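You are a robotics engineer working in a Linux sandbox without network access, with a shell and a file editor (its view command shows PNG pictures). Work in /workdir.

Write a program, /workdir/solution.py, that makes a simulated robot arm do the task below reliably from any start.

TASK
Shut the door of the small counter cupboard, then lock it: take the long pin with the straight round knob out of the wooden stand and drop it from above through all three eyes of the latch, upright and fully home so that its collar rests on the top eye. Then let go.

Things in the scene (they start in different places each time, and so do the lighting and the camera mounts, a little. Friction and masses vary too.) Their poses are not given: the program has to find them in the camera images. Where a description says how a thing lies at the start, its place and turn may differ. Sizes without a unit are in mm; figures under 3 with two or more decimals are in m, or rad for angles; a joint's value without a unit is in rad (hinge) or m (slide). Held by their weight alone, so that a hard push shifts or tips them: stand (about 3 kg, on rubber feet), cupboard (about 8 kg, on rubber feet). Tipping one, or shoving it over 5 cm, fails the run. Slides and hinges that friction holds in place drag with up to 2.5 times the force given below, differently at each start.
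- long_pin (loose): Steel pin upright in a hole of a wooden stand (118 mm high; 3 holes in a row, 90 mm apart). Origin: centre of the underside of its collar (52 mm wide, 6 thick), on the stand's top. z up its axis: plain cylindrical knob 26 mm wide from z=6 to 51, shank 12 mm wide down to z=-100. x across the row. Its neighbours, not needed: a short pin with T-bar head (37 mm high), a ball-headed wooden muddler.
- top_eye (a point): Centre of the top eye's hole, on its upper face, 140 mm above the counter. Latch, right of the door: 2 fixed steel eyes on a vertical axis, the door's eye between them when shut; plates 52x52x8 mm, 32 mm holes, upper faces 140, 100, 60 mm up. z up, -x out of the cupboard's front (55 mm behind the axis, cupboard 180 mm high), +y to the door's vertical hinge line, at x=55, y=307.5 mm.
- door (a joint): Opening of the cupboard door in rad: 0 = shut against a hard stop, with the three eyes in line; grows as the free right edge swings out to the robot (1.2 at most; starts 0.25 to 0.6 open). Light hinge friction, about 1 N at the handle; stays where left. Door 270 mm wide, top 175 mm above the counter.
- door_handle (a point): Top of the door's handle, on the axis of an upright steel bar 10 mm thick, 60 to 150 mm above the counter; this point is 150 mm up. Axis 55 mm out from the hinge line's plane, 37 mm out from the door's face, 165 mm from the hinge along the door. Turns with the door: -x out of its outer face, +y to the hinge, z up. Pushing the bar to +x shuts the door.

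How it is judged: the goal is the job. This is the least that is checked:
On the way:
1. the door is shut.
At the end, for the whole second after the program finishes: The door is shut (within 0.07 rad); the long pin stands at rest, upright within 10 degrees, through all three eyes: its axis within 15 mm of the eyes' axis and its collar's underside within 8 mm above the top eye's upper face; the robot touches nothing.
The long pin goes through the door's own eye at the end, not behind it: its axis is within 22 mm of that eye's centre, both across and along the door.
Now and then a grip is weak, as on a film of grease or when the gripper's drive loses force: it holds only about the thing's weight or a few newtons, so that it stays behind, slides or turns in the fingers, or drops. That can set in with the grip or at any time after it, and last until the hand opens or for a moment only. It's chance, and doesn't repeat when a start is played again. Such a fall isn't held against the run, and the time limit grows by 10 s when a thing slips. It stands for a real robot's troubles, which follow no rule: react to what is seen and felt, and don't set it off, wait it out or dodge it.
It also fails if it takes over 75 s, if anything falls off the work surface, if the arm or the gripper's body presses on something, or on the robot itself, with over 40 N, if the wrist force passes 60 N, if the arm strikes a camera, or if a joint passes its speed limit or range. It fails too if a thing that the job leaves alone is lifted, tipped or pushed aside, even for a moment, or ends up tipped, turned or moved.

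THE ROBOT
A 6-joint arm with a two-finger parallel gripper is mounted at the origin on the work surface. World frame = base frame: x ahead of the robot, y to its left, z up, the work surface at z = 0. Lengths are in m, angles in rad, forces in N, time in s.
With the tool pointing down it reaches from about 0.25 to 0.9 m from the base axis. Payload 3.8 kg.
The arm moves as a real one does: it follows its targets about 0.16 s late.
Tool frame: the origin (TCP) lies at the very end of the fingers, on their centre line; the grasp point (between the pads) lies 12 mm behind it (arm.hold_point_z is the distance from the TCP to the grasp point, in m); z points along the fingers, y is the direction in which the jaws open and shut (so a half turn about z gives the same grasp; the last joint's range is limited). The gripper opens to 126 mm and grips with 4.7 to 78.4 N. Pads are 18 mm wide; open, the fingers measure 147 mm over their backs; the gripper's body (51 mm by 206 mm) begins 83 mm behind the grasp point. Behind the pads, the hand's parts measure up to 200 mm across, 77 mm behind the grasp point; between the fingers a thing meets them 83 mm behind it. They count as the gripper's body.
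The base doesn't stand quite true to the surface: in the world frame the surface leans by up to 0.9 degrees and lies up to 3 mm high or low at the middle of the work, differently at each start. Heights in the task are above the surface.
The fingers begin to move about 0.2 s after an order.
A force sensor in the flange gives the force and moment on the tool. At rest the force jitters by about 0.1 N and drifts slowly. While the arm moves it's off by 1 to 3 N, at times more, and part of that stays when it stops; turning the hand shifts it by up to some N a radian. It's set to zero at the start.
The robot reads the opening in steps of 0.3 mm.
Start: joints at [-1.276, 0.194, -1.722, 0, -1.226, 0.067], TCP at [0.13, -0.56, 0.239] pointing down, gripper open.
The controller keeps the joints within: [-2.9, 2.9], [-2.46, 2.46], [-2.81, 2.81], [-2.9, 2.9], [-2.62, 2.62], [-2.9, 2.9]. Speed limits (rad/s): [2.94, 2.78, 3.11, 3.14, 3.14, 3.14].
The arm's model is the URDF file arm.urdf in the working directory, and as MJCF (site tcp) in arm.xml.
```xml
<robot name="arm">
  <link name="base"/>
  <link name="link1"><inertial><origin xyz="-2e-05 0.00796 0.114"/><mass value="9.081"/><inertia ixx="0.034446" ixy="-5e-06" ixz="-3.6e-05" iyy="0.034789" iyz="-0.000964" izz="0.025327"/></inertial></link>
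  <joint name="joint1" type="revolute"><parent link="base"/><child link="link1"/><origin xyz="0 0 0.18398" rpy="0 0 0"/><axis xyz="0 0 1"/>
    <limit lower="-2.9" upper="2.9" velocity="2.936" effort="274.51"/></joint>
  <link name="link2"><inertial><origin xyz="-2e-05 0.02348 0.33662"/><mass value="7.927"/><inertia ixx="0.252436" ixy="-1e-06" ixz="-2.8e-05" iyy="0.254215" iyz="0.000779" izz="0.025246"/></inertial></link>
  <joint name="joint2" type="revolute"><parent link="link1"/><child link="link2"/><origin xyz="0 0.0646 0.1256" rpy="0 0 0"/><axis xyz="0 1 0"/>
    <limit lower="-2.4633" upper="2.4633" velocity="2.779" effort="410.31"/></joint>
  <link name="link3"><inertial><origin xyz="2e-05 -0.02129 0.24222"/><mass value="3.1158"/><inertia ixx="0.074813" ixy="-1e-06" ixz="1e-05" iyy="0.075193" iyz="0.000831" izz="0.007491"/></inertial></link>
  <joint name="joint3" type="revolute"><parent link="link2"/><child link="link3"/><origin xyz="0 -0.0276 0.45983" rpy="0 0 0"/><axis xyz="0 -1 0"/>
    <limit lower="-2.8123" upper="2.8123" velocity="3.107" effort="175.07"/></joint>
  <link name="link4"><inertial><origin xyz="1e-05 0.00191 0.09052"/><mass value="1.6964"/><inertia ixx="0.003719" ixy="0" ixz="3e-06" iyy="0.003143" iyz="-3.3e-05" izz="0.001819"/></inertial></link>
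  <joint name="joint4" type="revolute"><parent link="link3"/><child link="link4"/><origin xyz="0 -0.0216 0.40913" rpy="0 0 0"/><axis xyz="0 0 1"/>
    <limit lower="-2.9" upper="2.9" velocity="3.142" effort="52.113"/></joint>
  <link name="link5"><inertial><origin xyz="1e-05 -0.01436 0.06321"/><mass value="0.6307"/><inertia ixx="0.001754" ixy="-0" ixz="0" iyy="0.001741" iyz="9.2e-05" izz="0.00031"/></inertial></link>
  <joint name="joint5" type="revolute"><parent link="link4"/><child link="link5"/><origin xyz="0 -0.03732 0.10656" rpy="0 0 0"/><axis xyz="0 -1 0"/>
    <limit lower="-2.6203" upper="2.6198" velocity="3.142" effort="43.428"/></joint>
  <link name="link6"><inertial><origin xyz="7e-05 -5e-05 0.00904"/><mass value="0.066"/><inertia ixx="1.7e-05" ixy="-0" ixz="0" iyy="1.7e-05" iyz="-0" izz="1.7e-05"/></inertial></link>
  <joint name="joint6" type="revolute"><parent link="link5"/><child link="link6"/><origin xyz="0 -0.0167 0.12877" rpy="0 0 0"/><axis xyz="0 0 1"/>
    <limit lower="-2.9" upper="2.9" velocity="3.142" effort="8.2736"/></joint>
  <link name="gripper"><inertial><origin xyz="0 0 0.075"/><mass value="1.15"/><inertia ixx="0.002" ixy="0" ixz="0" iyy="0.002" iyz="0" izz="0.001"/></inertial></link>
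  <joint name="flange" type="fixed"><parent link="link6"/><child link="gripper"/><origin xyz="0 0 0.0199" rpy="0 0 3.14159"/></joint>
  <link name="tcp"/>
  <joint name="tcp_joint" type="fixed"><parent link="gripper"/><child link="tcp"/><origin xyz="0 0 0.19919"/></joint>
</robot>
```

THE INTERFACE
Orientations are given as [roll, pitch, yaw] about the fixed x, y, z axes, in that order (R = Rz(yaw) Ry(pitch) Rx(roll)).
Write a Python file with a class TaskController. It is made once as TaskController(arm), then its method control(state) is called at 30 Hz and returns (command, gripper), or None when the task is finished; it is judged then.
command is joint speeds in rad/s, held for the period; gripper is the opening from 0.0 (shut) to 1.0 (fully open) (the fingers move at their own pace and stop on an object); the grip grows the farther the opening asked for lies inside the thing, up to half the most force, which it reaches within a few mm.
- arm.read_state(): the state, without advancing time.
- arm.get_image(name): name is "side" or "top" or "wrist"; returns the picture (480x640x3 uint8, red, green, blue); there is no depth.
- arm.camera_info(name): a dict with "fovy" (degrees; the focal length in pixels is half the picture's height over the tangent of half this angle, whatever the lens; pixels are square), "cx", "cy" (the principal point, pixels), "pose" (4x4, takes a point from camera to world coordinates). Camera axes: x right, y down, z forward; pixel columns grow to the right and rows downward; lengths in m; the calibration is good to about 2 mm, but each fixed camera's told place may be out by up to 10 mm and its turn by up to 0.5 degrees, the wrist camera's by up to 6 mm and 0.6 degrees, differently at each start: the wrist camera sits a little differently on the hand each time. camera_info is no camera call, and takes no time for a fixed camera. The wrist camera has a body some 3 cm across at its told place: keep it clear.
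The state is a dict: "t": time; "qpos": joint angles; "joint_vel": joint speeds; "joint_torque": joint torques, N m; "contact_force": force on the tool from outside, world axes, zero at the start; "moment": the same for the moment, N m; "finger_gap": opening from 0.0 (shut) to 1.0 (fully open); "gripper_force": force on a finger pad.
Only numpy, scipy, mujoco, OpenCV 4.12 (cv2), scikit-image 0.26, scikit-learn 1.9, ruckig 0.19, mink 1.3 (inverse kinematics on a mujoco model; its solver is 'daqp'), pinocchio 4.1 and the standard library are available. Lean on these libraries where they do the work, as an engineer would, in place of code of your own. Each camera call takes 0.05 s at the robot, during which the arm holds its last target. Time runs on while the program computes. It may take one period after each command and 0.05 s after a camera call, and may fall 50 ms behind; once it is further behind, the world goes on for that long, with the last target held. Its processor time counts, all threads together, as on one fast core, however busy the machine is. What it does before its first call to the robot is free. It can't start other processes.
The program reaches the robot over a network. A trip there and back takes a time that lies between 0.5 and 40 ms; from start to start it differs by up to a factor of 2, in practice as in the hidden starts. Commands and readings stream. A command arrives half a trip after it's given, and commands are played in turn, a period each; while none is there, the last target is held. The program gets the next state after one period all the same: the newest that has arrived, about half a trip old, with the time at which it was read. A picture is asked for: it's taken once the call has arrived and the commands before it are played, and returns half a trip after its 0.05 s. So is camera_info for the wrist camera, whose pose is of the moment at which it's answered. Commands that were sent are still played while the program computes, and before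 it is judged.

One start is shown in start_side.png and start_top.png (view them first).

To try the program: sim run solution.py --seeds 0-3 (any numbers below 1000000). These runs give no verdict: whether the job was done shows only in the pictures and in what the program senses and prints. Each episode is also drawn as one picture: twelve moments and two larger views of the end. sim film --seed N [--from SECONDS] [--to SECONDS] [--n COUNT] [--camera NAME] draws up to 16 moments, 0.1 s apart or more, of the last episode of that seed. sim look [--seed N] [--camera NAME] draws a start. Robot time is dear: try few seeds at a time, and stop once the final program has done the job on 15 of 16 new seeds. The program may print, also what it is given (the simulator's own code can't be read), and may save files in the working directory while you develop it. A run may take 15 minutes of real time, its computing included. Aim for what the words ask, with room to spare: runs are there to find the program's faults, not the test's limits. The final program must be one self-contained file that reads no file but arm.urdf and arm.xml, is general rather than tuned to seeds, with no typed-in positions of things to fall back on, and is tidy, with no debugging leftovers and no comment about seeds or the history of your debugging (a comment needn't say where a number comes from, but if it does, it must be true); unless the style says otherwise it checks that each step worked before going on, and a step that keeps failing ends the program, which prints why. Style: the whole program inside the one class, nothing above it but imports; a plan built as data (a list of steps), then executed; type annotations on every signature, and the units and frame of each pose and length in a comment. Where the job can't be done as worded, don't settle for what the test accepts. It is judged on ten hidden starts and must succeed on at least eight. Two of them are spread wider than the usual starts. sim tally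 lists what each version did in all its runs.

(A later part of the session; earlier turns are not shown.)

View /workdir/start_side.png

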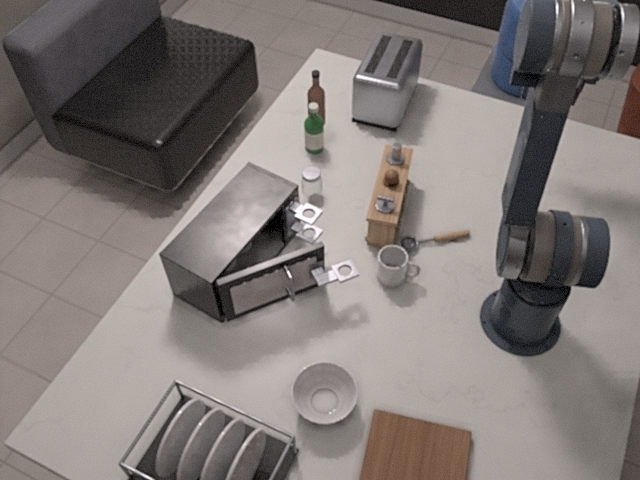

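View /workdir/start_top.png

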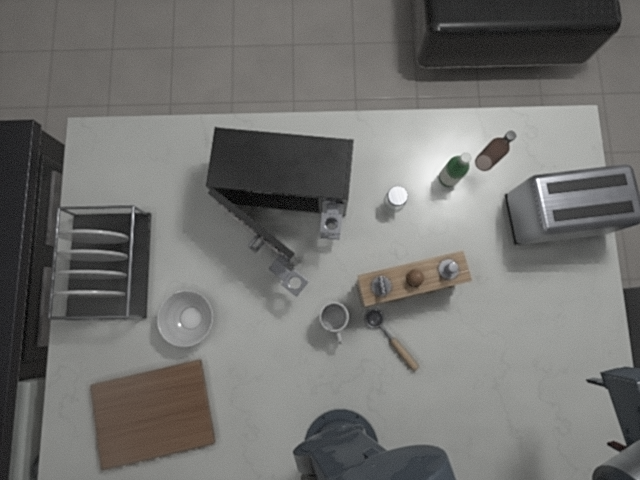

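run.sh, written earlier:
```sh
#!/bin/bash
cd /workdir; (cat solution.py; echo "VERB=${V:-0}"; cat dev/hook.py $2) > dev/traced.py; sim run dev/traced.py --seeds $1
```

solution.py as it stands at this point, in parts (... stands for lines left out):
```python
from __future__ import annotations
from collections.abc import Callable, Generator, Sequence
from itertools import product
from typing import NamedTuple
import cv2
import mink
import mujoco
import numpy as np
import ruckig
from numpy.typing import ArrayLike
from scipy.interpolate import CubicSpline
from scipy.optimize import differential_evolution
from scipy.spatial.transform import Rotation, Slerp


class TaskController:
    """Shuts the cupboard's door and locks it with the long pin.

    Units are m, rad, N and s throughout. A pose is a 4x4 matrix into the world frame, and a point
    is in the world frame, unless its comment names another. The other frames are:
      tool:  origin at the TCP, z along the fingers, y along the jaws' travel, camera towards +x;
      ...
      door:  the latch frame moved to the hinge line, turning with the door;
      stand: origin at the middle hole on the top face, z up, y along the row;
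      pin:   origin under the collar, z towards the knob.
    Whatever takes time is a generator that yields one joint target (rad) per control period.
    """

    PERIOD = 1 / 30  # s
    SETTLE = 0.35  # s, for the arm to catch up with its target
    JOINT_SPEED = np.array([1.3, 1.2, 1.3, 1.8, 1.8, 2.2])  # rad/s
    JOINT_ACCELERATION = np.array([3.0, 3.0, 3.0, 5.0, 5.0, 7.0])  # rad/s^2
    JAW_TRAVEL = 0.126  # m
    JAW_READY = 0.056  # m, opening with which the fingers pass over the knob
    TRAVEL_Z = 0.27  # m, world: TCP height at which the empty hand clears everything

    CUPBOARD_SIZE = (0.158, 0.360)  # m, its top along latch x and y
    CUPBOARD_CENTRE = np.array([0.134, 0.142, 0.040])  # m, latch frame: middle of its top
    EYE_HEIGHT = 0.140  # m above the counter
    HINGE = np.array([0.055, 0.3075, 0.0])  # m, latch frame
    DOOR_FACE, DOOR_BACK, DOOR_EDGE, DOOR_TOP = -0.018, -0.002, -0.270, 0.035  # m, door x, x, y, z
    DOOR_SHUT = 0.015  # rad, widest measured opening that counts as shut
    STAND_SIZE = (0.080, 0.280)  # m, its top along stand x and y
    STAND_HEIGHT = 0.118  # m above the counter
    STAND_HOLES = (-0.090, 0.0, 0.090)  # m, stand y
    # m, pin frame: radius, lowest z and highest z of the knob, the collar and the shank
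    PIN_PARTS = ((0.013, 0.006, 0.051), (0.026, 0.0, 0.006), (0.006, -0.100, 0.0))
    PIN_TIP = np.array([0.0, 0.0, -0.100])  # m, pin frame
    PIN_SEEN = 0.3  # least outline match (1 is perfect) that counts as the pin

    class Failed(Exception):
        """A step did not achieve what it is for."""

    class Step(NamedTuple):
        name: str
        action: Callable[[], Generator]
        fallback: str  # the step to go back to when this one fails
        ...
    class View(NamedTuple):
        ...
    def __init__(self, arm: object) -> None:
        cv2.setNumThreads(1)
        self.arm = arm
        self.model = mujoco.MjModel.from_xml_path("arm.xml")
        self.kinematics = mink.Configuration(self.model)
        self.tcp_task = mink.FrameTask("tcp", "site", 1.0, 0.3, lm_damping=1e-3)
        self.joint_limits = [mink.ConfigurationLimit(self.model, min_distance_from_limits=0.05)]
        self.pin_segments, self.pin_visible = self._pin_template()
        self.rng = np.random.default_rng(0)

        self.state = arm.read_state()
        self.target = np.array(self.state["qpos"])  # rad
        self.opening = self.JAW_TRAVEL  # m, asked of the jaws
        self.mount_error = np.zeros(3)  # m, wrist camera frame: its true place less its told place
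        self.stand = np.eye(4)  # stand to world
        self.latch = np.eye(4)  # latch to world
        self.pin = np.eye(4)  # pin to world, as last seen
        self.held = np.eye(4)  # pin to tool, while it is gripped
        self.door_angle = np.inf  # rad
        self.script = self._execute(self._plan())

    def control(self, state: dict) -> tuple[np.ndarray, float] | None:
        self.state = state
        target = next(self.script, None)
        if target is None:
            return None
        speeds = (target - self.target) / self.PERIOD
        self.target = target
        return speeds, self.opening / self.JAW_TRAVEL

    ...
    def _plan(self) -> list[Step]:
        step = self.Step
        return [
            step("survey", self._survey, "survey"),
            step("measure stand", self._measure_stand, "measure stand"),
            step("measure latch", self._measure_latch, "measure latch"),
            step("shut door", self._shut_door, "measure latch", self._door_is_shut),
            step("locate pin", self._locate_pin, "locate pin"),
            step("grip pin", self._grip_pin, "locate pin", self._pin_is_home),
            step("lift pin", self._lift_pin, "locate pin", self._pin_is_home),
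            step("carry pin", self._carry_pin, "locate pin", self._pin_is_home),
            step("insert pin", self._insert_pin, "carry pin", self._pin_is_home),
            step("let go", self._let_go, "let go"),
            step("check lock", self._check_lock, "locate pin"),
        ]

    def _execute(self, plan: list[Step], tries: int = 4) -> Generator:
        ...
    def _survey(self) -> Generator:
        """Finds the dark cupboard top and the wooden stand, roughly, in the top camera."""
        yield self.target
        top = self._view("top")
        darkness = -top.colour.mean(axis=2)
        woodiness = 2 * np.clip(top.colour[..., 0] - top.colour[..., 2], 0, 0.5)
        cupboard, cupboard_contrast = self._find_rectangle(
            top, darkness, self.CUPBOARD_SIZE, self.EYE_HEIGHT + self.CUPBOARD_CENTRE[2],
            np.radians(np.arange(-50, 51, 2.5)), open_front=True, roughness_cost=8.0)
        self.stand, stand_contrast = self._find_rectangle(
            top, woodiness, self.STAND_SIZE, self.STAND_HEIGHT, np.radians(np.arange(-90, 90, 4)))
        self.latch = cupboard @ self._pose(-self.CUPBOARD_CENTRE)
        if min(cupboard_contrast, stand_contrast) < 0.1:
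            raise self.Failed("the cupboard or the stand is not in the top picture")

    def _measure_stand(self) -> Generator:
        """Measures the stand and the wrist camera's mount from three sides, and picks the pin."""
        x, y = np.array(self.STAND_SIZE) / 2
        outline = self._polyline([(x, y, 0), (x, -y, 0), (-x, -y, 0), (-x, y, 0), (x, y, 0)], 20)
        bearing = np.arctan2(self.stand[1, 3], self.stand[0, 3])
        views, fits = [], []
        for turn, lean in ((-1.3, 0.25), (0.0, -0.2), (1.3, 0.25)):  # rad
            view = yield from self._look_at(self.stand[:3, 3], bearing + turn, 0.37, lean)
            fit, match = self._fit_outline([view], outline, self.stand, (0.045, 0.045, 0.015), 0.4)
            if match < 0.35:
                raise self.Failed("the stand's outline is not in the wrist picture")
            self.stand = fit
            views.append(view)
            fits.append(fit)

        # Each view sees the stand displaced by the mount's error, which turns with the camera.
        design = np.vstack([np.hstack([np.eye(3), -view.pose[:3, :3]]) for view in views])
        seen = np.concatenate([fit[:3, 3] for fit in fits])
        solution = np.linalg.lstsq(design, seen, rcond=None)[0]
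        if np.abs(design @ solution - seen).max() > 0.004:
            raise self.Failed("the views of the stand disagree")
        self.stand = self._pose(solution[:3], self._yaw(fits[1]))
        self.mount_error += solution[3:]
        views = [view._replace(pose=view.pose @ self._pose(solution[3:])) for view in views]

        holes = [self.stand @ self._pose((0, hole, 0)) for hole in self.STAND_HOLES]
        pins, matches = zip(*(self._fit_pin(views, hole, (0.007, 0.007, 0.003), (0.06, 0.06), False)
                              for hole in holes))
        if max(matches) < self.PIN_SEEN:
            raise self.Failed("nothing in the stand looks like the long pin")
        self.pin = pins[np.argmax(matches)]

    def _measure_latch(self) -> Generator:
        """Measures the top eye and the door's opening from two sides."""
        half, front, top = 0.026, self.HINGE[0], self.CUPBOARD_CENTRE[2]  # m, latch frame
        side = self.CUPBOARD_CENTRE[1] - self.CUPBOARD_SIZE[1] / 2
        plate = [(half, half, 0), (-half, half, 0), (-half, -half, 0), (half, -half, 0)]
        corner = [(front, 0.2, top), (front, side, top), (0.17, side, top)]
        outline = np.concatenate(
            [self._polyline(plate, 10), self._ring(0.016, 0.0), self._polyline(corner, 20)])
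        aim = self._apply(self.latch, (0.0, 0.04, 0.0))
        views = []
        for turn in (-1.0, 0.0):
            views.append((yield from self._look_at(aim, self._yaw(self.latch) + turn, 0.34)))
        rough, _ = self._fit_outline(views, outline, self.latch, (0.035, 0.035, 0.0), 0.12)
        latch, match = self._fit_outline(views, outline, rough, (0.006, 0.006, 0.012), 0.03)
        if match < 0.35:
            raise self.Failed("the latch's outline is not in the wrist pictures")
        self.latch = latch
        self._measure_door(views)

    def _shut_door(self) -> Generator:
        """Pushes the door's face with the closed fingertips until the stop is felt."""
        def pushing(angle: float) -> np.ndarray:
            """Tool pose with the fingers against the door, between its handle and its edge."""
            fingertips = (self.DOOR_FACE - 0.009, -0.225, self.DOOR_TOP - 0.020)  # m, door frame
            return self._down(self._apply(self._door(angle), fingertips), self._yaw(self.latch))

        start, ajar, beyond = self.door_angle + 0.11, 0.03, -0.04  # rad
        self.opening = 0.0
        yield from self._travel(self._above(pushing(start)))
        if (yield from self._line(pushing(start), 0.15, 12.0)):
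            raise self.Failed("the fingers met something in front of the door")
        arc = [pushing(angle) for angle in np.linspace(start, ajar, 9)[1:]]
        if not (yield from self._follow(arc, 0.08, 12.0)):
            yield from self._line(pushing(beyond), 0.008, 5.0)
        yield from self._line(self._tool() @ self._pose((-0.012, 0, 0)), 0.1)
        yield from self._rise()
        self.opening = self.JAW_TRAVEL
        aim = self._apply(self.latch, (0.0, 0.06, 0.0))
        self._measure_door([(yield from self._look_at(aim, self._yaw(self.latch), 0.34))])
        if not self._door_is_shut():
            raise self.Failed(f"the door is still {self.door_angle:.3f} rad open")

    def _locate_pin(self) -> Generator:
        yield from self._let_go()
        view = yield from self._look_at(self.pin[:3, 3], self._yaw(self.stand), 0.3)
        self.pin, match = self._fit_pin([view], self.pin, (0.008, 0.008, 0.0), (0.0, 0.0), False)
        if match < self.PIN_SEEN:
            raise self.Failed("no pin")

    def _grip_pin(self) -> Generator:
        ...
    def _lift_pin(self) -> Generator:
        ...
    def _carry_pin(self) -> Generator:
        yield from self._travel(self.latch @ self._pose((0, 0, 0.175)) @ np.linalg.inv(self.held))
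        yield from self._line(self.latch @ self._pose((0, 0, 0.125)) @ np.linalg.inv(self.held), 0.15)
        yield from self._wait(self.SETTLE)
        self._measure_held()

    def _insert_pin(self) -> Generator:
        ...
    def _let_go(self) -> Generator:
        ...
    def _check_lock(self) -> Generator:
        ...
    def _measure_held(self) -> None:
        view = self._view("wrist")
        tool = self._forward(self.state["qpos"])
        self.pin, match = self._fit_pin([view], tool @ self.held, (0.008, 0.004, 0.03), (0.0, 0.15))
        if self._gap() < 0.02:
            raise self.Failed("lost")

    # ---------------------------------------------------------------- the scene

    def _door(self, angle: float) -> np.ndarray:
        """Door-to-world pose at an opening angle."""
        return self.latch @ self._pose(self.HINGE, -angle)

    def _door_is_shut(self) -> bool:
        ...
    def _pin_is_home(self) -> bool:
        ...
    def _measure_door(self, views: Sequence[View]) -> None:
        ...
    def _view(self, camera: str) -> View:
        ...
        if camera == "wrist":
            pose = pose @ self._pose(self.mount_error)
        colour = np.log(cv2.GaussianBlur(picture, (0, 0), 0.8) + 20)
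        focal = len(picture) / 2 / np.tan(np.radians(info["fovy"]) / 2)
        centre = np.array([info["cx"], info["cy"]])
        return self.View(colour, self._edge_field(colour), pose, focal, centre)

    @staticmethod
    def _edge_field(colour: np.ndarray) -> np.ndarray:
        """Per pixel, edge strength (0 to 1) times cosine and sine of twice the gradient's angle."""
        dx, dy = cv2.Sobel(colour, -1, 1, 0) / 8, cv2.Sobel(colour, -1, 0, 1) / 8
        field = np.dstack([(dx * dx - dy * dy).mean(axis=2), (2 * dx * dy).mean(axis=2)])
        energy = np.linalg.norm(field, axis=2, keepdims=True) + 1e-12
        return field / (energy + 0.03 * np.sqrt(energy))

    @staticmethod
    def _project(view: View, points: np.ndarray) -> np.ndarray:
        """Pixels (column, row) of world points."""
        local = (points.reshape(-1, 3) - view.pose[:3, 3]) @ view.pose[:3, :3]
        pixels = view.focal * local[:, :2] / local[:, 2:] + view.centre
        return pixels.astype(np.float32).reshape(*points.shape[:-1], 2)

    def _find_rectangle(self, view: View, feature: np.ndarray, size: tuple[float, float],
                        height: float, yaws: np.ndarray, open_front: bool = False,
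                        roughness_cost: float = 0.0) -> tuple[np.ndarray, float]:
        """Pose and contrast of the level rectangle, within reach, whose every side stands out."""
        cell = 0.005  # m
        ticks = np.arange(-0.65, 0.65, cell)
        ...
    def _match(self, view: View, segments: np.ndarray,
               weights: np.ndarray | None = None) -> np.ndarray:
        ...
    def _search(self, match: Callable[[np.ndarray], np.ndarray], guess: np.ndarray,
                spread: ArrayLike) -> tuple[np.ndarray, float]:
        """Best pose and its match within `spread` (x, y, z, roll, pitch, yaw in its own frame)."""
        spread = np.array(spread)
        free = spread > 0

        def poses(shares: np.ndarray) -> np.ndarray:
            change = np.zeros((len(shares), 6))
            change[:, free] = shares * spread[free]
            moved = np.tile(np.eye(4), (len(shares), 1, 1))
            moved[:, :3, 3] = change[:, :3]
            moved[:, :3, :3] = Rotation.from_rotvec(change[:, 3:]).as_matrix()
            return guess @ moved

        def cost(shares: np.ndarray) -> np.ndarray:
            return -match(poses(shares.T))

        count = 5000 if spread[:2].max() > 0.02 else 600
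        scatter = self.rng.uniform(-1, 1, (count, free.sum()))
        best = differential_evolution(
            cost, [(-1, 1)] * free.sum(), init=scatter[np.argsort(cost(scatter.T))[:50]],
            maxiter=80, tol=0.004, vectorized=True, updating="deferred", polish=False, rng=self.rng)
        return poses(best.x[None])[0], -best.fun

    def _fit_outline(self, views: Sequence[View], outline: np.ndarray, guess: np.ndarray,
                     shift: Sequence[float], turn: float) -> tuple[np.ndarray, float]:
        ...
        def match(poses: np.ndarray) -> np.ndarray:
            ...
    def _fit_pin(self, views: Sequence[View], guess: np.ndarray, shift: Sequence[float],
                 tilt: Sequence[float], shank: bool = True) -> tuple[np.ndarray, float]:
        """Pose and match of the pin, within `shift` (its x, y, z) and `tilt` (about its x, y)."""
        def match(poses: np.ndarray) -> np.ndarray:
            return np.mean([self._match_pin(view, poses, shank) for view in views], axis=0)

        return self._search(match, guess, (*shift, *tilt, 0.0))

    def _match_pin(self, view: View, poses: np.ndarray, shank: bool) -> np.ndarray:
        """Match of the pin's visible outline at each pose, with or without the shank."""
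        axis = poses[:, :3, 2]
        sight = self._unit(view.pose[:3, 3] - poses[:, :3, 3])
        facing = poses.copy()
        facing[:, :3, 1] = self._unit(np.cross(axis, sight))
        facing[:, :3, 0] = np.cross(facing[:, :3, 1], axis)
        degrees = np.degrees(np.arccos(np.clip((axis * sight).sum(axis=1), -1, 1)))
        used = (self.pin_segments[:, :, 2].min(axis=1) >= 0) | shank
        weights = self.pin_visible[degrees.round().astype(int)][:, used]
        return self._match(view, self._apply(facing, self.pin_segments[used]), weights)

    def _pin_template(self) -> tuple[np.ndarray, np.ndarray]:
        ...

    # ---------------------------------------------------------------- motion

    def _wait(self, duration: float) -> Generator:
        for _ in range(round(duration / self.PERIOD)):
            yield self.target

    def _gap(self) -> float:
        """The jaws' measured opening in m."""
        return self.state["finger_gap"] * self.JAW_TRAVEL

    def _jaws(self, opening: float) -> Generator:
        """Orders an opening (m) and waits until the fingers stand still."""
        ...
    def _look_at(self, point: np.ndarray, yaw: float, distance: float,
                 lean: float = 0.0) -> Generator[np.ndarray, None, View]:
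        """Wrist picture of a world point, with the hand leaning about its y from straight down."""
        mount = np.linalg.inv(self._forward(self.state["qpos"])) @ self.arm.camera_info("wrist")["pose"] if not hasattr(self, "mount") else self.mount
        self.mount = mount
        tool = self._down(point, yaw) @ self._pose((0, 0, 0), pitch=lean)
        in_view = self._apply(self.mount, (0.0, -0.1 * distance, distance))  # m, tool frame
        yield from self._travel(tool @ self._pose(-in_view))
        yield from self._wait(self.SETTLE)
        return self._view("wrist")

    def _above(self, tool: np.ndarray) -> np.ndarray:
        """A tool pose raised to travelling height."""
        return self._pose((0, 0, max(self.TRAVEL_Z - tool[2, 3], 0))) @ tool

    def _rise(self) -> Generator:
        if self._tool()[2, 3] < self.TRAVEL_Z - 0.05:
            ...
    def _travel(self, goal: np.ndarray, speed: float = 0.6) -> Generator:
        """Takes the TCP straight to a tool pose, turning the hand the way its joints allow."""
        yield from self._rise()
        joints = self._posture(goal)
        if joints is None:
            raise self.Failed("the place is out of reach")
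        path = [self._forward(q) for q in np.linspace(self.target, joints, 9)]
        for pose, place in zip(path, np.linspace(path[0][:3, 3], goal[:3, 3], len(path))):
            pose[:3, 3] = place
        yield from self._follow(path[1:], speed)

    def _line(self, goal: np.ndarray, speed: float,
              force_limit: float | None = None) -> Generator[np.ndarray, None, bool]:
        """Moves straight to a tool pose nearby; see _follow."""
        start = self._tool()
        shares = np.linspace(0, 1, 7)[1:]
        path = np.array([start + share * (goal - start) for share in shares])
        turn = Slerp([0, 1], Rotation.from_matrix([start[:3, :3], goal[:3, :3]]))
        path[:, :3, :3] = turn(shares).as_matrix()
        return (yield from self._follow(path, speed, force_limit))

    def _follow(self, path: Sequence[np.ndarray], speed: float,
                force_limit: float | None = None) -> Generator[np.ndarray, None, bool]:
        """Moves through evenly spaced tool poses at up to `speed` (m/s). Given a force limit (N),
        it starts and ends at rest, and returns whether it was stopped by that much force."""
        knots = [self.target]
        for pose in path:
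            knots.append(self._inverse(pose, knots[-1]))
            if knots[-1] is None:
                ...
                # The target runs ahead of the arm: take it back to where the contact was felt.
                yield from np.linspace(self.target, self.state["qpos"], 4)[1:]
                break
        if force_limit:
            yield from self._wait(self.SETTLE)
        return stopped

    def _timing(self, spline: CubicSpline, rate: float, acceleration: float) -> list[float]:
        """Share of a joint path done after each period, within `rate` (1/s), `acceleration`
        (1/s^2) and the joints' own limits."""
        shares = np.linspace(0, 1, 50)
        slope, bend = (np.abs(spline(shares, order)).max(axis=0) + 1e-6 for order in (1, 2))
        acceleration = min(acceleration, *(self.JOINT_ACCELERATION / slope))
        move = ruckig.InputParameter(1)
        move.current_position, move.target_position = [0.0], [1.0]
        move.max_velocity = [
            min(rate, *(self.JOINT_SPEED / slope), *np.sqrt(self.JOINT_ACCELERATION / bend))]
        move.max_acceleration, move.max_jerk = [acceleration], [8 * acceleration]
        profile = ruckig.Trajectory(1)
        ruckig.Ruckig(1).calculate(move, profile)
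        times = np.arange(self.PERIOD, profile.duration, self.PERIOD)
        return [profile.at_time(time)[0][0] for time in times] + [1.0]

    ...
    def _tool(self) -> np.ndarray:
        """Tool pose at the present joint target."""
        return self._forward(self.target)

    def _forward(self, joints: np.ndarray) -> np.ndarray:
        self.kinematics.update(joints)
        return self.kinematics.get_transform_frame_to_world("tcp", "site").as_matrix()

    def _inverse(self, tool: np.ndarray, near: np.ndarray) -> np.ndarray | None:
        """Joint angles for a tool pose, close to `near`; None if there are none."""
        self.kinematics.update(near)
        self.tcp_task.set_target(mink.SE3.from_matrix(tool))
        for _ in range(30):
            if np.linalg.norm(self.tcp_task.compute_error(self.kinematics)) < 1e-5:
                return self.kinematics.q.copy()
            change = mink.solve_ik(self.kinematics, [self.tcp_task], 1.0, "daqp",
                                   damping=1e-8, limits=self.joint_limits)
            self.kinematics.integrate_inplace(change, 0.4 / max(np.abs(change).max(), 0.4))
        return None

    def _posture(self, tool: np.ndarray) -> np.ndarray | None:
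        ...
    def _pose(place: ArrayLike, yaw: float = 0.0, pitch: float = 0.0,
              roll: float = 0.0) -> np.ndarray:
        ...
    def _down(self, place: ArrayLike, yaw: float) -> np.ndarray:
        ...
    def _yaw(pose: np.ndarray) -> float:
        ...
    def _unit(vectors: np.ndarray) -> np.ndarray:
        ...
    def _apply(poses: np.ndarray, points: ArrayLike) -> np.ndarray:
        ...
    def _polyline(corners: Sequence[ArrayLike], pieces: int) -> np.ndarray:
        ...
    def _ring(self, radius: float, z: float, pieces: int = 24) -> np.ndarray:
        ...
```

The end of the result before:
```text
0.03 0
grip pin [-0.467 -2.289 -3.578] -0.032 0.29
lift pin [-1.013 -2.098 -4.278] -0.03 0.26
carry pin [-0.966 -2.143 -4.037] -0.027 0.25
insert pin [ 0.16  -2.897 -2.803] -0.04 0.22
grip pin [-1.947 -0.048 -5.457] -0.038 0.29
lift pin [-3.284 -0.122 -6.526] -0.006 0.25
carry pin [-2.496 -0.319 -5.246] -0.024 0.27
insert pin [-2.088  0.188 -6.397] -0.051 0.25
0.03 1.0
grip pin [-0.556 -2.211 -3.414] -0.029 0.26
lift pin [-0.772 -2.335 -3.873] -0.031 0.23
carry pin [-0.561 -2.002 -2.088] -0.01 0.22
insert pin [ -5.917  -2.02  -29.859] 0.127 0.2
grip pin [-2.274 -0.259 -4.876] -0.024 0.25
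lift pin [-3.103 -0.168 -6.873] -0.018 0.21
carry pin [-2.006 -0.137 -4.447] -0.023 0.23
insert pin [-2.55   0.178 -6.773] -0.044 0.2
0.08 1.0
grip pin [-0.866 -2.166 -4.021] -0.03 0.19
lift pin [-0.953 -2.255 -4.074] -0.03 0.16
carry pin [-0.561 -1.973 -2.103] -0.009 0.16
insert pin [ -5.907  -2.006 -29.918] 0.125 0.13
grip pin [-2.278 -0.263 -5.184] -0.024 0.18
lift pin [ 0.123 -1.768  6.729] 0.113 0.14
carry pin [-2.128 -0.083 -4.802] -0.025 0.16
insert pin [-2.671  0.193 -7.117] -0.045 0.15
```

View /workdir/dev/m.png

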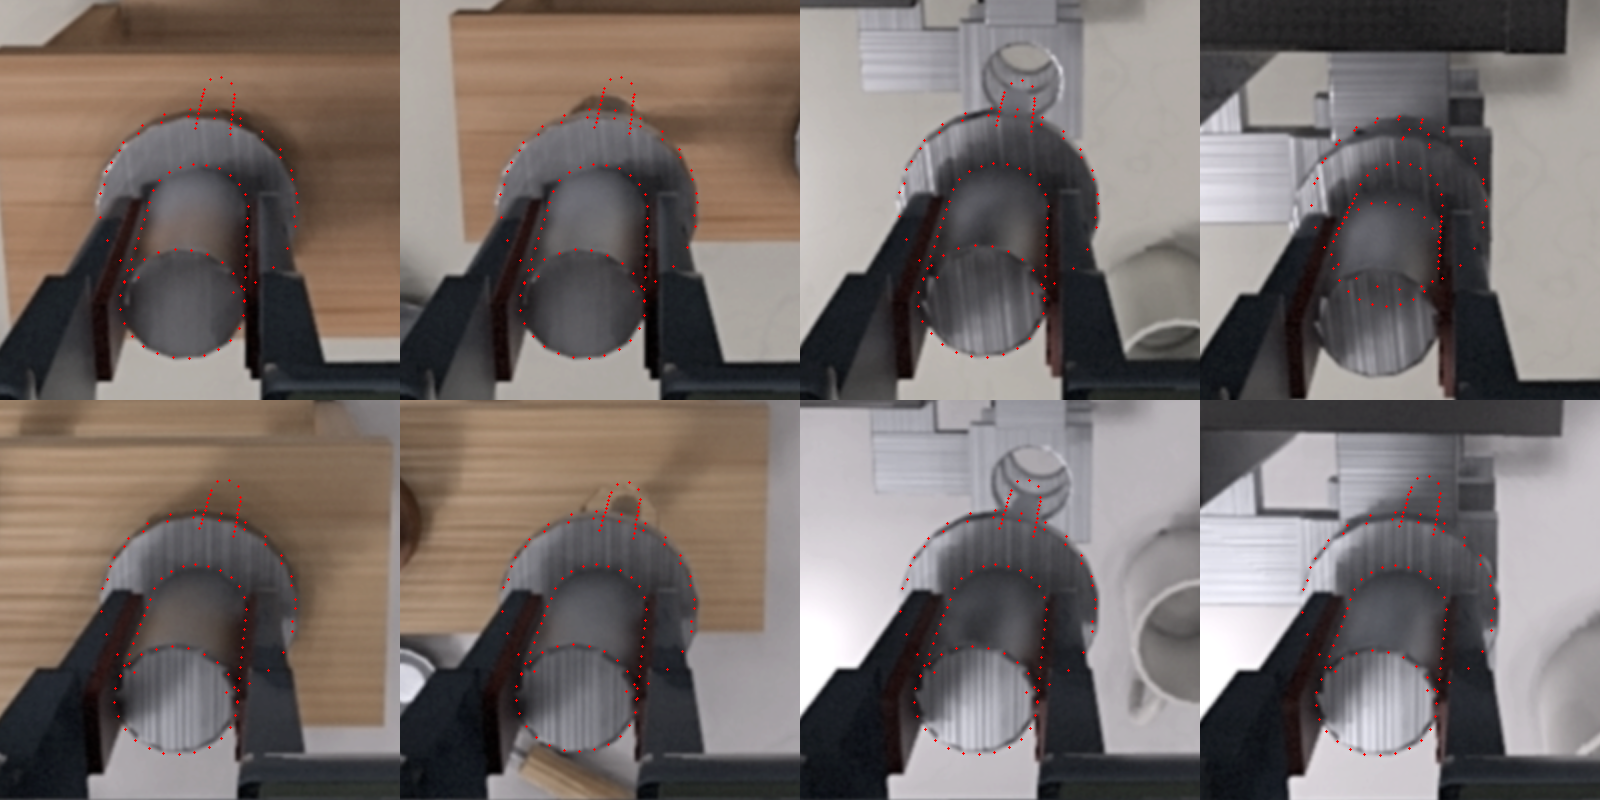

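```bash
cd /workdir; cat > dev/edit1.py <<'E'
s=open('solution.py').read()
def between(a,b,new):
    global s
    i=s.index(a);j=s.index(b,i);s=s[:i]+new+s[j:]
def rep(a,b):
    global s
    assert s.count(a)==1,a
    s=s.replace(a,b)
rep("from scipy.optimize import differential_evolution\n","from scipy.ndimage import grey_dilation\nfrom scipy.optimize import differential_evolution, root\n")
rep("Rotation, Slerp\n","Rotation, Slerp\nfrom skimage.morphology import disk, remove_small_holes\n")
rep("""clears everything
""","""clears everything
    CARRY_Z = 0.335  # m, world: TCP height at which the hanging pin clears everything
    WRIST_CENTRE = (0.0, 0.0, -0.348)  # m, tool frame
    HAND_BOXES = (  # m, tool frame: opposite corners, with the jaws at JAW_READY
        ((-0.010, 0.028, -0.045), (0.010, 0.040, 0.0)),  # finger
        ((-0.010, -0.040, -0.045), (0.010, -0.028, 0.0)),  # finger
        ((-0.015, -0.065, -0.088), (0.015, 0.065, -0.045)),  # finger roots
        ((-0.028, -0.103, -0.160), (0.028, 0.103, -0.088)),  # body
        ((0.030, -0.005, -0.210), (0.105, 0.040, -0.155)),  # camera
        ((-0.045, -0.045, -0.280), (0.045, 0.045, -0.160)),  # flange
        ((-0.075, -0.075, -0.400), (0.075, 0.075, -0.280)),  # wrist
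    )
    MAP_CELL = 0.005  # m
    MAP_CORNERS = np.array([(0.0, -0.8), (1.1, 0.8)])  # m, world x and y covered by height maps
""")
between("    DOOR_SHUT =","    STAND_SIZE","""    DOOR_SHUT = 0.02  # rad, widest measured opening that counts as shut
    CUPBOARD_BLOCKS = (  # m, latch frame: least x and y, greatest x and y, top z
        ((0.037, -0.038), (0.213, 0.322), 0.040),  # carcass and shut door
        ((-0.026, -0.026), (0.055, 0.026), 0.0),  # eyes
        ((-0.020, 0.026), (0.040, 0.080), -0.040),  # arm of the door's eye
        ((-0.005, 0.135), (0.040, 0.150), 0.010),  # handle
    )
""")
between("    PIN_TIP =","    class Failed","""    PIN_GRIP = np.array([0.0, 0.0, 0.027])  # m, pin frame: where the pads hold the knob
    PIN_SEEN = 0.36  # least outline match (1 is perfect) that counts as the pin

""")
between("        self.mount_error = np.zeros","        self.script =","""        self.parked = self._above(self._tool())  # tool pose clear of the fixed cameras' view
        # wrist camera to tool, as told
        self.mount = np.linalg.inv(self._tool()) @ arm.camera_info("wrist")["pose"]
        self.mount_error = np.zeros(3)  # m, wrist camera frame: its true place less its told place
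        self.first_views = []  # top and side, before anything has moved
        self.clutter = np.zeros(self.map_points.shape[:2])  # m, world: height map of other things
        self.stand = np.eye(4)  # stand to world
        self.pin_hole = 0.0  # m, stand y of the long pin's hole
        self.latch = np.eye(4)  # latch to world
        self.door_angle = np.inf  # rad
        self.pin = np.eye(4)  # pin to world, as last seen or held
        self.pin_located = False  # whether it still rests where it was seen
        self.held = None  # pin to tool, while it is gripped
        self.misses = 0  # insertions that were blocked with the present grip
""")
rep("""        self.rng = np""","""        self.hand_points = np.concatenate([self._lattice(*box, 0.02) for box in self.HAND_BOXES])
        ticks = [np.arange(low, high, self.MAP_CELL) for low, high in self.MAP_CORNERS.T]
        self.map_points = np.stack(np.meshgrid(*ticks, 0.0, indexing="ij"), axis=-1)[:, :, 0]
        self.rng = np""")
rep("""        self.state = state
""","""        self.state = state
        if self._holding():
            self.pin = self._forward(state["qpos"]) @ self.held
""")
between('            step("shut door"',"        ]\n",'''            step("find pin", self._find_pin, "find pin", self._pin_is_located),
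            step("shut door", self._shut_door, "measure latch", self._door_is_shut),
            step("grip pin", self._grip_pin, "find pin", self._pin_is_home),
            step("lift pin", self._lift_pin, "find pin", self._pin_is_home),
            step("carry pin", self._carry_pin, "find pin", self._pin_is_home),
            step("aim pin", self._aim_pin, "find pin", self._pin_is_home),
            step("insert pin", self._insert_pin, "aim pin", self._pin_is_home),
            step("let go", self._let_go, "let go", self._pin_is_home),
            step("check lock", self._check_lock, "find pin"),
''')
rep("""        top = self._view("top")
""","""        self.first_views = [self._view("top"), self._view("side")]
        top = self.first_views[0]
""")
between("        holes = [","    def _measure_latch","""        holes = [self.stand @ self._pose((0, hole, 0)) for hole in self.STAND_HOLES]
        pins, matches = zip(*(self._fit_pin(views, hole, (0.008, 0.008, 0), (0.03, 0.03), False)
                              for hole in holes))
        best, second = np.argsort(matches)[:-3:-1]
        if matches[best] < 1.15 * matches[second]:
            raise self.Failed("the long pin cannot be told from its neighbours")
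        self.pin, self.pin_hole, self.pin_located = pins[best], self.STAND_HOLES[best], True

""")
rep("self._follow(arc, 0.08, 12.0)","self._follow(self._joint_path(self.target, arc), 0.08, 12.0)")
between("    def _locate_pin","    # ---------------------------------------------------------------- the scene",'''    def _find_pin(self) -> Generator:
        """Finds the pin after a slip: in the latch, back in its hole, or wherever it fell."""
        yield from self._let_go()
        hole = self.stand @ self._pose((0, self.pin_hole, 0))
        if np.linalg.norm((self.pin - self.latch)[:2, 3]) < 0.06:
            self._measure_door((yield from self._look_in(self.latch)))
        elif np.linalg.norm((self.pin - hole)[:2, 3]) < 0.02:
            yield from self._look_in(hole)
        if not self.pin_located:
            yield from self._search_counter()
        if not self.pin_located:
            raise self.Failed("the pin is nowhere to be seen")

    def _grip_pin(self) -> Generator:
        """Grips the knob in a way that leaves the hand room both here and at the latch."""
        grips, slants = self._grips()
        at_latch = self._obstruction(self.latch @ grips).min(axis=1, keepdims=True)
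        grasps = self.pin @ grips
        back = self._pose((0, 0, -0.05))
        costs = (self._obstruction(grasps) + self._obstruction(grasps @ back) + at_latch
                 + slants**2 + self._awkwardness(grasps, self._yaw(self.stand)))
        grasp = self._cheapest_reachable(grasps, costs)

        self.opening = self.JAW_READY
        yield from self._travel(self._above(grasp @ back))
        yield from self._line(grasp @ back, 0.25)
        self.pin_located = False
        if (yield from self._line(grasp, 0.05, 8.0)):
            raise self.Failed("the fingers met something on the way to the knob")
        yield from self._jaws(0.0)
        tool = self._forward(self.state["qpos"])
        self.held = np.linalg.inv(tool) @ self._spun(self.pin, tool[:3, 1])
        self.held[1, 3] = 0.0  # the jaws centre it
        self.misses = 0
        if not (self._holding() and self._grip_is_firm()):
            raise self.Failed("no firm grip on the knob")

    def _lift_pin(self) -> Generator:
        """Lifts the pin a little, sets it back if it is slipping, and else lifts it clear."""
        grasp, height = self._tool(), 0.06  # m
        if (yield from self._line(self._pose((0, 0, height)) @ grasp, 0.1, 15.0)):
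            raise self.Failed("the pin is caught" if self._holding() else "the pin stayed behind")
        slide = self._measure_held()
        if slide > 0.008 or not self._grip_is_firm():
            yield from self._line(self._pose((0, 0, slide)) @ grasp, 0.03, 5.0)
            raise self.Failed("the pin is slipping in the fingers")
        yield from self._line(self._above(self._tool(), self.CARRY_Z), 0.3)
        self._require_pin()

    def _carry_pin(self) -> Generator:
        """Brings the pin upright over the latch, high enough even if it slides on the way."""
        spins = np.array([self._pose((0, 0, 0), yaw) for yaw in np.radians(range(0, 360, 15))])
        seated = self.latch @ spins @ np.linalg.inv(self.held)
        costs = self._obstruction(seated) + self._awkwardness(seated, self._yaw(self._tool()))
        seated = self._cheapest_reachable(seated, costs)
        yield from self._travel(self._above(seated, self.CARRY_Z))
        self._require_pin()

    def _aim_pin(self) -> Generator:
        """Checks how the pin sits in the hand and lowers its tip to just over the top eye."""
        yield from self._settle()
        self._measure_held()
        yield from self._line(self._presenting(0.112), 0.15)
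        self._require_pin()

    def _insert_pin(self) -> Generator:
        """Lowers the pin through the eyes until its collar is felt to land."""
        if not (yield from self._line(self._presenting(0.006), 0.03, 5.0)):
            yield from self._line(self._presenting(-0.012), 0.01, 4.0)
        short = (self.pin - self.latch)[2, 3]  # m
        if self._holding() and short > 0.05:
            # The jaws fix the pin in all but its swing about their axis: try to either side.
            self.misses += 1
            swing = self._pose(self.PIN_GRIP, pitch=0.08 * self.misses * (-1) ** self.misses)
            yield from self._line(self._above(self._tool(), self.CARRY_Z), 0.15)
            self.held = self.held @ swing @ self._pose(-self.PIN_GRIP)
            raise self.Failed(f"the pin stopped {1000 * short:.0f} mm short of home")

    def _let_go(self) -> Generator:
        self.held = None
        yield from self._jaws(self.JAW_READY)
        if self._gap() < self.JAW_READY - 0.01:
            raise self.Failed("the jaws did not open")
        if self._tool()[2, 3] < self.TRAVEL_Z:
            yield from self._line(self._tool() @ self._pose((0, 0, -0.05)), 0.2)

    def _check_lock(self) -> Generator:
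        if not self.pin_located:
            self._measure_door((yield from self._look_in(self.latch)))
        if not self._pin_is_home():
            raise self.Failed("the pin is not home in the latch")
        if not self._door_is_shut():
            raise self.Failed("the door is open")

    # ---------------------------------------------------------------- keeping track of the pin

    def _pin_is_located(self) -> bool:
        return self.pin_located

    def _pin_is_home(self) -> bool:
        pin = np.linalg.inv(self.latch) @ self.pin  # pin to latch
        return (self.pin_located and np.hypot(*pin[:2, 3]) < 0.013 and abs(pin[2, 3]) < 0.011
                and pin[2, 2] > np.cos(0.14))

    def _holding(self) -> bool:
        return self.held is not None and abs(self._gap() - 2 * self.PIN_PARTS[0][0]) < 0.005

    def _grip_is_firm(self) -> bool:
        return self.state["gripper_force"] > 20.0

    def _require_pin(self) -> None:
        if not self._holding():
            raise self.Failed("the pin has left the fingers")

    def _measure_held(self) -> float:
        """Updates the pin's place in the hand if it has clearly moved; returns its slide in m."""
        self._require_pin()
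        view = self._view("wrist")
        tool = view.pose @ np.linalg.inv(self.mount @ self._pose(self.mount_error))
        for side in (1, -1):  # the fingers' own edges would attract the outline
            finger = list(product((-0.011, 0.011), (0.009 * side, 0.029 * side), (-0.046, 0.002)))
            corners = self._project(view, self._apply(tool, finger)).astype(np.int32)
            cv2.fillConvexPoly(view.edges, cv2.convexHull(corners), (0, 0))
        expected = tool @ self.held
        shank = self.held[2, 2] > -0.9  # the collar hides it while it lies along the fingers
        _, unmoved = self._fit_pin([view], expected, (0.003, 0.004, 0.005), (0, 0.02), shank)
        pin, moved = self._fit_pin([view], expected @ self._pose((0, 0, -0.012)),
                                   (0.007, 0.004, 0.022), (0, 0.3), shank)
        if moved < max(1.25 * unmoved, 0.2):
            return 0.0
        self.held = np.linalg.inv(tool) @ pin
        self.held[1, 3] = 0.0
        return (expected - pin)[:3, 3] @ expected[:3, 2]

    def _look_in(self, seat: np.ndarray) -> Generator[np.ndarray, None, list[View]]:
        """Locates the pin if it stands in a seat (its pose there); returns the views taken."""
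        self.opening = self.JAW_TRAVEL
        views = []
        for lean in (0.3, -0.1):
            views.append((yield from self._look_at(seat[:3, 3], self._yaw(seat), 0.32, lean)))
        pin, match = self._fit_pin(views, seat @ self._pose((0, 0, 0.008)),
                                   (0.013, 0.013, 0.018), (0.1, 0.1), False)
        if match > self.PIN_SEEN:
            self.pin, self.pin_located = pin, True
        return views

    def _search_counter(self) -> Generator:
        """Locates a fallen pin: roughly by what is new in the top picture, then from close by."""
        self.opening = self.JAW_TRAVEL
        yield from self._travel(self.parked)
        yield from self._settle()
        top, side = self._view("top"), self._view("side")
        self.clutter = self._clutter_heights([*self.first_views, top, side])
        lying = self._spot_fallen_pin(top)

        aim = self._apply(lying, (0, 0, -0.02))
        views = []
        for turn, lean in ((-0.9, -0.1), (0.0, 0.3), (0.9, -0.1)):
            yaw = np.arctan2(aim[1], aim[0]) + turn
            views.append((yield from self._look_at(aim, yaw, 0.44, lean)))

        # The top camera gives no height: work upwards along its line of sight, from the counter.
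        sight = top.pose[:3, 3] - lying[:3, 3]
        fits = []
        for rise, slope in [(0.0, 0.0), *product(np.arange(0.03, 0.19, 0.03), (0.0, 0.7))]:
            guess = self._pose(sight * rise / sight[2]) @ lying @ self._pose((0, 0, 0), pitch=-slope)
            fits.append(self._fit_pin(views, guess, (0.016, 0.025, 0.025), (0.15, 0.4)))
            if fits[-1][1] > self.PIN_SEEN:
                self.pin, self.pin_located = fits[-1][0], True
                return

    def _spot_fallen_pin(self, top: View) -> np.ndarray:
        """Pose, lying on the counter, that best explains the edges that are new in the top view."""
        change = self._edge_field(top.colour - self.first_views[0].colour)
        novelty = np.clip(3 * (change * top.edges).sum(axis=2), 0, 1)
        top = top._replace(edges=top.edges * novelty[..., None])
        places = self.map_points + (0, 0, self.PIN_PARTS[1][0])
        odds = cv2.remap(cv2.blur(novelty, (11, 11)), self._project(top, places), None,
                         cv2.INTER_LINEAR).astype(float) ** 3 + 1e-12
        odds *= np.exp(-(np.linalg.norm((places - self.pin[:3, 3])[..., :2], axis=2) / 0.25) ** 2)
        count = 12000
        poses = np.tile(np.eye(4), (count, 1, 1))
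        poses[:, :3, 3] = self.rng.choice(places.reshape(-1, 3), count, p=odds.ravel() / odds.sum())
        angles = np.column_stack([np.full(count, np.pi / 2), self.rng.uniform(0, 2 * np.pi, count)])
        poses[:, :3, :3] = Rotation.from_euler("yz", angles).as_matrix()
        likely = poses[np.argsort(self._match_pin(top, poses, True))[-6:]]
        poses, matches = zip(*(self._fit_pin([top], pose, (0, 0.01, 0.015), (0.2, 0))
                               for pose in likely))
        return poses[np.argmax(matches)]

    # ---------------------------------------------------------------- choosing a grip

    def _grips(self) -> tuple[np.ndarray, np.ndarray]:
        """Tool-to-pin poses on the knob, by slant from the pin's axis and by spin about it, and
        their slants (rad)."""
        slants, spins = np.radians(range(-100, 101, 10)), np.radians(range(0, 360, 15))
        fingers = self._down((0, 0, -self.arm.hold_point_z), 0.0)
        grips = [[self._pose(self.PIN_GRIP, spin, slant) for spin in spins] for slant in slants]
        return np.array(grips) @ fingers, slants[:, None]

    def _awkwardness(self, tools: np.ndarray, yaw: float) -> np.ndarray:
        """Cost of tool poses for tipping the jaws' axis and for turning away from a yaw."""
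        jaws = tools[..., :3, 1]
        return 4 * jaws[..., 2] ** 2 + 0.1 * (1 - jaws @ self._down((0, 0, 0), yaw)[:3, 1])

    def _obstruction(self, tools: np.ndarray) -> np.ndarray:
        """Cost of tool poses: infinite where the hand meets the counter, the cupboard or the
        stand, and growing where it comes close to those two or reaches into the clutter."""
        solid = self._solid_heights()
        near = grey_dilation(solid, size=7)
        doubtful = np.maximum(np.where(near > 0, near + 0.01, 0), self.clutter)
        points = self._apply(tools, self.hand_points)
        cells = np.rint((points[..., :2] - self.MAP_CORNERS[0]) / self.MAP_CELL).astype(int)
        cells = np.ravel_multi_index((cells[..., 0], cells[..., 1]), solid.shape, mode="clip")
        collides = (points[..., 2] < grey_dilation(solid, size=3).take(cells) + 0.003).any(axis=-1)
        return np.where(collides, np.inf, 0.3 * np.sqrt((points[..., 2] < doubtful.take(cells)).sum(axis=-1)))

    def _cheapest_reachable(self, tools: np.ndarray, costs: np.ndarray) -> np.ndarray:
        """The tool pose of least cost that the arm can come down to, its wrist well bent."""
        for index in np.argsort(costs, axis=None)[:np.isfinite(costs).sum()]:
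            tool = tools.reshape(-1, 4, 4)[index]
            try:
                overhead = self._above(tool, self.CARRY_Z)
                path = self._joint_path(self._posture(overhead), np.linspace(overhead, tool, 5)[1:])
            except self.Failed:
                continue
            bend = path[:, 4] * np.sign(path[0, 4])
            if 0.3 < bend.min() and bend.max() < 2.0 and np.abs(path[:, 2]).max() < 2.5:
                return tool
        raise self.Failed("there is no room for the hand")

    def _solid_heights(self) -> np.ndarray:
        """Height map (m, world) of the shut cupboard and of the stand with the pin's neighbours."""
        half = np.array(self.STAND_SIZE) / 2
        stand = [(-half, half, 0.0)] + [((-0.03, hole - 0.03), (0.03, hole + 0.03), 0.055)
                                        for hole in self.STAND_HOLES if hole != self.pin_hole]
        heights = np.zeros(self.map_points.shape[:2])
        for frame, blocks in ((self.latch, self.CUPBOARD_BLOCKS), (self.stand, stand)):
            local = self._apply(np.linalg.inv(frame), self.map_points)[..., :2]
            for low, high, top in blocks:
                inside = ((local >= low) & (local <= high)).all(axis=2)
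                heights = np.maximum(heights, inside * (frame[2, 3] + top))
        return heights

    def _clutter_heights(self, views: Sequence[View]) -> np.ndarray:
        """Generous height map (m, world) of whatever is not bare counter in any of the views."""
        layer = 0.02  # m
        columns = self.map_points[:, :, None] + np.outer(np.arange(1, 11) * layer, (0, 0, 1))
        filled = np.ones(columns.shape[:3], bool)
        for view in views:
            edges = self._edge_field(cv2.GaussianBlur(view.colour, (0, 0), 0.8))
            things = (np.linalg.norm(edges, axis=2) > 0.4).astype(np.uint8)
            things = cv2.morphologyEx(things, cv2.MORPH_CLOSE, disk(5))
            things = remove_small_holes(things > 0, max_size=1500).astype(np.uint8)
            pixels = self._project(view, columns).reshape(len(columns), -1, 2)
            filled &= cv2.remap(things, pixels, None, cv2.INTER_NEAREST).reshape(filled.shape) > 0
        return grey_dilation(layer * filled.cumprod(axis=2).sum(axis=2), size=5)

''')
rep("""        count = 5000 if spread[:2].max() > 0.02 else 600
""","""        count = 4000 if spread[:2].max() > 0.02 else 1000
""")
between('        """Pose and match of the pin, within',"    def _match_pin",'''        """Pose and match of the pin, with its knob within `shift` (its x, y, z) of a guess and
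        its axis within `tilt` (about its x, y)."""
        knob, back = self._pose(self.PIN_GRIP), self._pose(-self.PIN_GRIP)

        def match(poses: np.ndarray) -> np.ndarray:
            return np.mean([self._match_pin(view, poses @ back, shank) for view in views], axis=0)

        pose, quality = self._search(match, guess @ knob, (*shift, *tilt, 0.0))
        return pose @ back, quality

''')
between("        axis = poses[:, :3, 2]\n","        degrees =","""        axis = poses[:, :3, 2]
        sight = self._unit(view.pose[:3, 3] - poses[:, :3, 3])
        facing = self._spun(poses, np.cross(axis, sight))
""")
between("        mount = np.linalg.inv(self._forward","        tool = self._down(point, yaw)","")
rep("""        yield from self._wait(self.SETTLE)
        return self._view""","""        yield from self._settle()
        return self._view""")
rep("    SETTLE = 0.35  # s, for the arm to catch up with its target\n","")
rep("    def _gap(self)",'''    def _settle(self) -> Generator:
        """Waits until the arm has caught up with its target and stands still."""
        for _ in range(15):
            behind = np.abs(self.target - self.state["qpos"]).max()
            if behind < 0.01 and np.abs(self.state["joint_vel"]).max() < 0.008:
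                return
            yield self.target

    def _gap(self)''')
between("    def _above(","    def _timing",'''    def _above(self, tool: np.ndarray, height: float = TRAVEL_Z) -> np.ndarray:
        """A tool pose raised to at least a world height."""
        return self._pose((0, 0, max(height - tool[2, 3], 0))) @ tool

    def _rise(self) -> Generator:
        if self._tool()[2, 3] < self.TRAVEL_Z - 0.04:
            yield from self._line(self._above(self._tool()), 0.3)

    def _travel(self, goal: np.ndarray) -> Generator:
        """Takes the TCP straight to a tool pose overhead, while the wrist's joints turn evenly."""
        def miss(arm_joints: np.ndarray, wrist_joints: np.ndarray, place: np.ndarray) -> np.ndarray:
            return self._forward(np.r_[arm_joints, wrist_joints])[:3, 3] - place

        yield from self._rise()
        path = np.linspace(self.target, self._posture(goal), 9)
        places = np.linspace(self._tool()[:3, 3], goal[:3, 3], len(path))
        for joints, place in zip(path[1:-1], places[1:-1]):
            joints[:3] = root(miss, joints[:3], args=(joints[3:], place), tol=1e-5).x
        if (np.abs(path) > self.model.jnt_range[:, 1]).any():
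            raise self.Failed("the way leads beyond a joint's range")
        yield from self._follow(path, 0.6)

    def _line(self, goal: np.ndarray, speed: float,
              force_limit: float | None = None) -> Generator[np.ndarray, None, bool]:
        """Moves straight to a tool pose nearby; see _follow."""
        start = self._tool()
        shares = np.linspace(0, 1, 7)[1:]
        tools = np.array([start + share * (goal - start) for share in shares])
        turn = Slerp([0, 1], Rotation.from_matrix([start[:3, :3], goal[:3, :3]]))
        tools[:, :3, :3] = turn(shares).as_matrix()
        return (yield from self._follow(self._joint_path(self.target, tools), speed, force_limit))

    def _follow(self, path: np.ndarray, speed: float,
                force_limit: float | None = None) -> Generator[np.ndarray, None, bool]:
        """Moves along a joint path with the TCP at up to `speed` (m/s). Given a force limit (N),
        it stops at that much force or on losing the pin, and returns whether it did."""
        spline = CubicSpline(np.linspace(0, 1, len(path)), path)
        places = [self._forward(joints)[:3, 3] for joints in path]
        length = np.linalg.norm(np.diff(places, axis=0), axis=1).sum() + 1e-4  # m
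        targets = spline(self._timing(spline, speed / length, 1.2 / length))
        if force_limit is None:
            yield from targets
            return False

        yield from self._settle()
        resting = np.array(self.state["contact_force"])  # the sensor's zero shifts with each move
        was_holding = self._holding()
        stopped = False
        for target in targets:
            yield target
            force = np.linalg.norm(self.state["contact_force"] - resting)
            stopped = force > force_limit or (was_holding and not self._holding())
            if stopped:
                # The target runs ahead of the arm: take it back to where the contact was felt.
                yield from np.linspace(self.target, self.state["qpos"], 3)[1:]
                break
        yield from self._wait(0.15)
        yield from self._settle()
        return stopped

''')
rep("near: np.ndarray) -> np.ndarray | None:","near: np.ndarray) -> np.ndarray:")
rep("close to `near`; None if there are none.","close to `near`.")
between("        return None\n\n    def _posture","    @staticmethod\n    def _pose",'''        raise self.Failed("the place is out of reach")

    def _joint_path(self, start: np.ndarray, tools: Sequence[np.ndarray]) -> np.ndarray:
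        """Joint angles from `start` through a row of tool poses."""
        path = [start]
        for tool in tools:
            path.append(self._inverse(tool, path[-1]))
        return np.array(path)

    def _posture(self, tool: np.ndarray) -> np.ndarray:
        """Joint angles for a tool pose, with the elbow up and the forearm turned the least."""
        wrist = self._apply(tool, self.WRIST_CENTRE)
        if np.hypot(*wrist[:2]) < 0.2:
            raise self.Failed("the wrist would come too close to the base")
        bearing = np.arctan2(wrist[1], wrist[0])
        joints = self._inverse(self._down(wrist + self.WRIST_CENTRE, bearing),
                               np.array([bearing, 0.2, -1.7, 0.0, -1.2, 0.0]))
        forearm = Rotation.from_euler("ZY", [joints[0], joints[1] - joints[2]])
        turn, bend, twist = (forearm.inv() * Rotation.from_matrix(tool[:3, :3])).as_euler("ZYZ")
        angles = (turn, -bend, twist + np.pi) if abs(turn) < 2.0 else (turn + np.pi, bend, twist)
        joints[3:] = np.clip((np.array(angles) + np.pi) % (2 * np.pi) - np.pi, -2.5, 2.5)
        return self._inverse(tool, joints)

''')
rep("    @staticmethod\n    def _yaw",'''    def _spun(self, poses: np.ndarray, towards: np.ndarray) -> np.ndarray:
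        """Poses turned about their own z to bring their y closest to world directions."""
        spun = poses.copy()
        spun[..., :3, 0] = self._unit(np.cross(towards, poses[..., :3, 2]))
        spun[..., :3, 1] = np.cross(poses[..., :3, 2], spun[..., :3, 0])
        return spun

    @staticmethod
    def _yaw''')
rep("    @staticmethod\n    def _polyline",'''    @staticmethod
    def _lattice(low: Sequence[float], high: Sequence[float], spacing: float) -> np.ndarray:
        """Points that fill a box, at most `spacing` apart."""
        ticks = [np.linspace(a, b, int(np.ceil((b - a) / spacing)) + 1) for a, b in zip(low, high)]
        return np.array(list(product(*ticks)))

    @staticmethod
    def _polyline''')
open('solution.py','w').write(s)
E
python dev/edit1.py
cat > dev/drop.py <<'E'

Traced=TaskController
class TaskController(Traced):
    def control(s,st):
        r=super().control(st)
        if r is None: return r
        if s.cur=='carry pin' and not hasattr(s,'t0'): s.t0=st['t']+np.random.default_rng(s.key).uniform(.15,.75)
        if hasattr(s,'t0') and s.t0<st['t']<s.t0+.3: return r[0],.029/.126
        return r
    def _cheapest_reachable(s,t,c):
        g=super()._cheapest_reachable(t,c);i=np.abs(t.reshape(-1,16)-g.ravel()).sum(1).argmin()
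        print('    chose z',g[:3,2],'x',g[:3,0],'cost',c.ravel()[i].round(2),'min',c.min().round(2),'q',s._posture(g));return g
E
dev/run.sh 2-5 dev/drop.py
```

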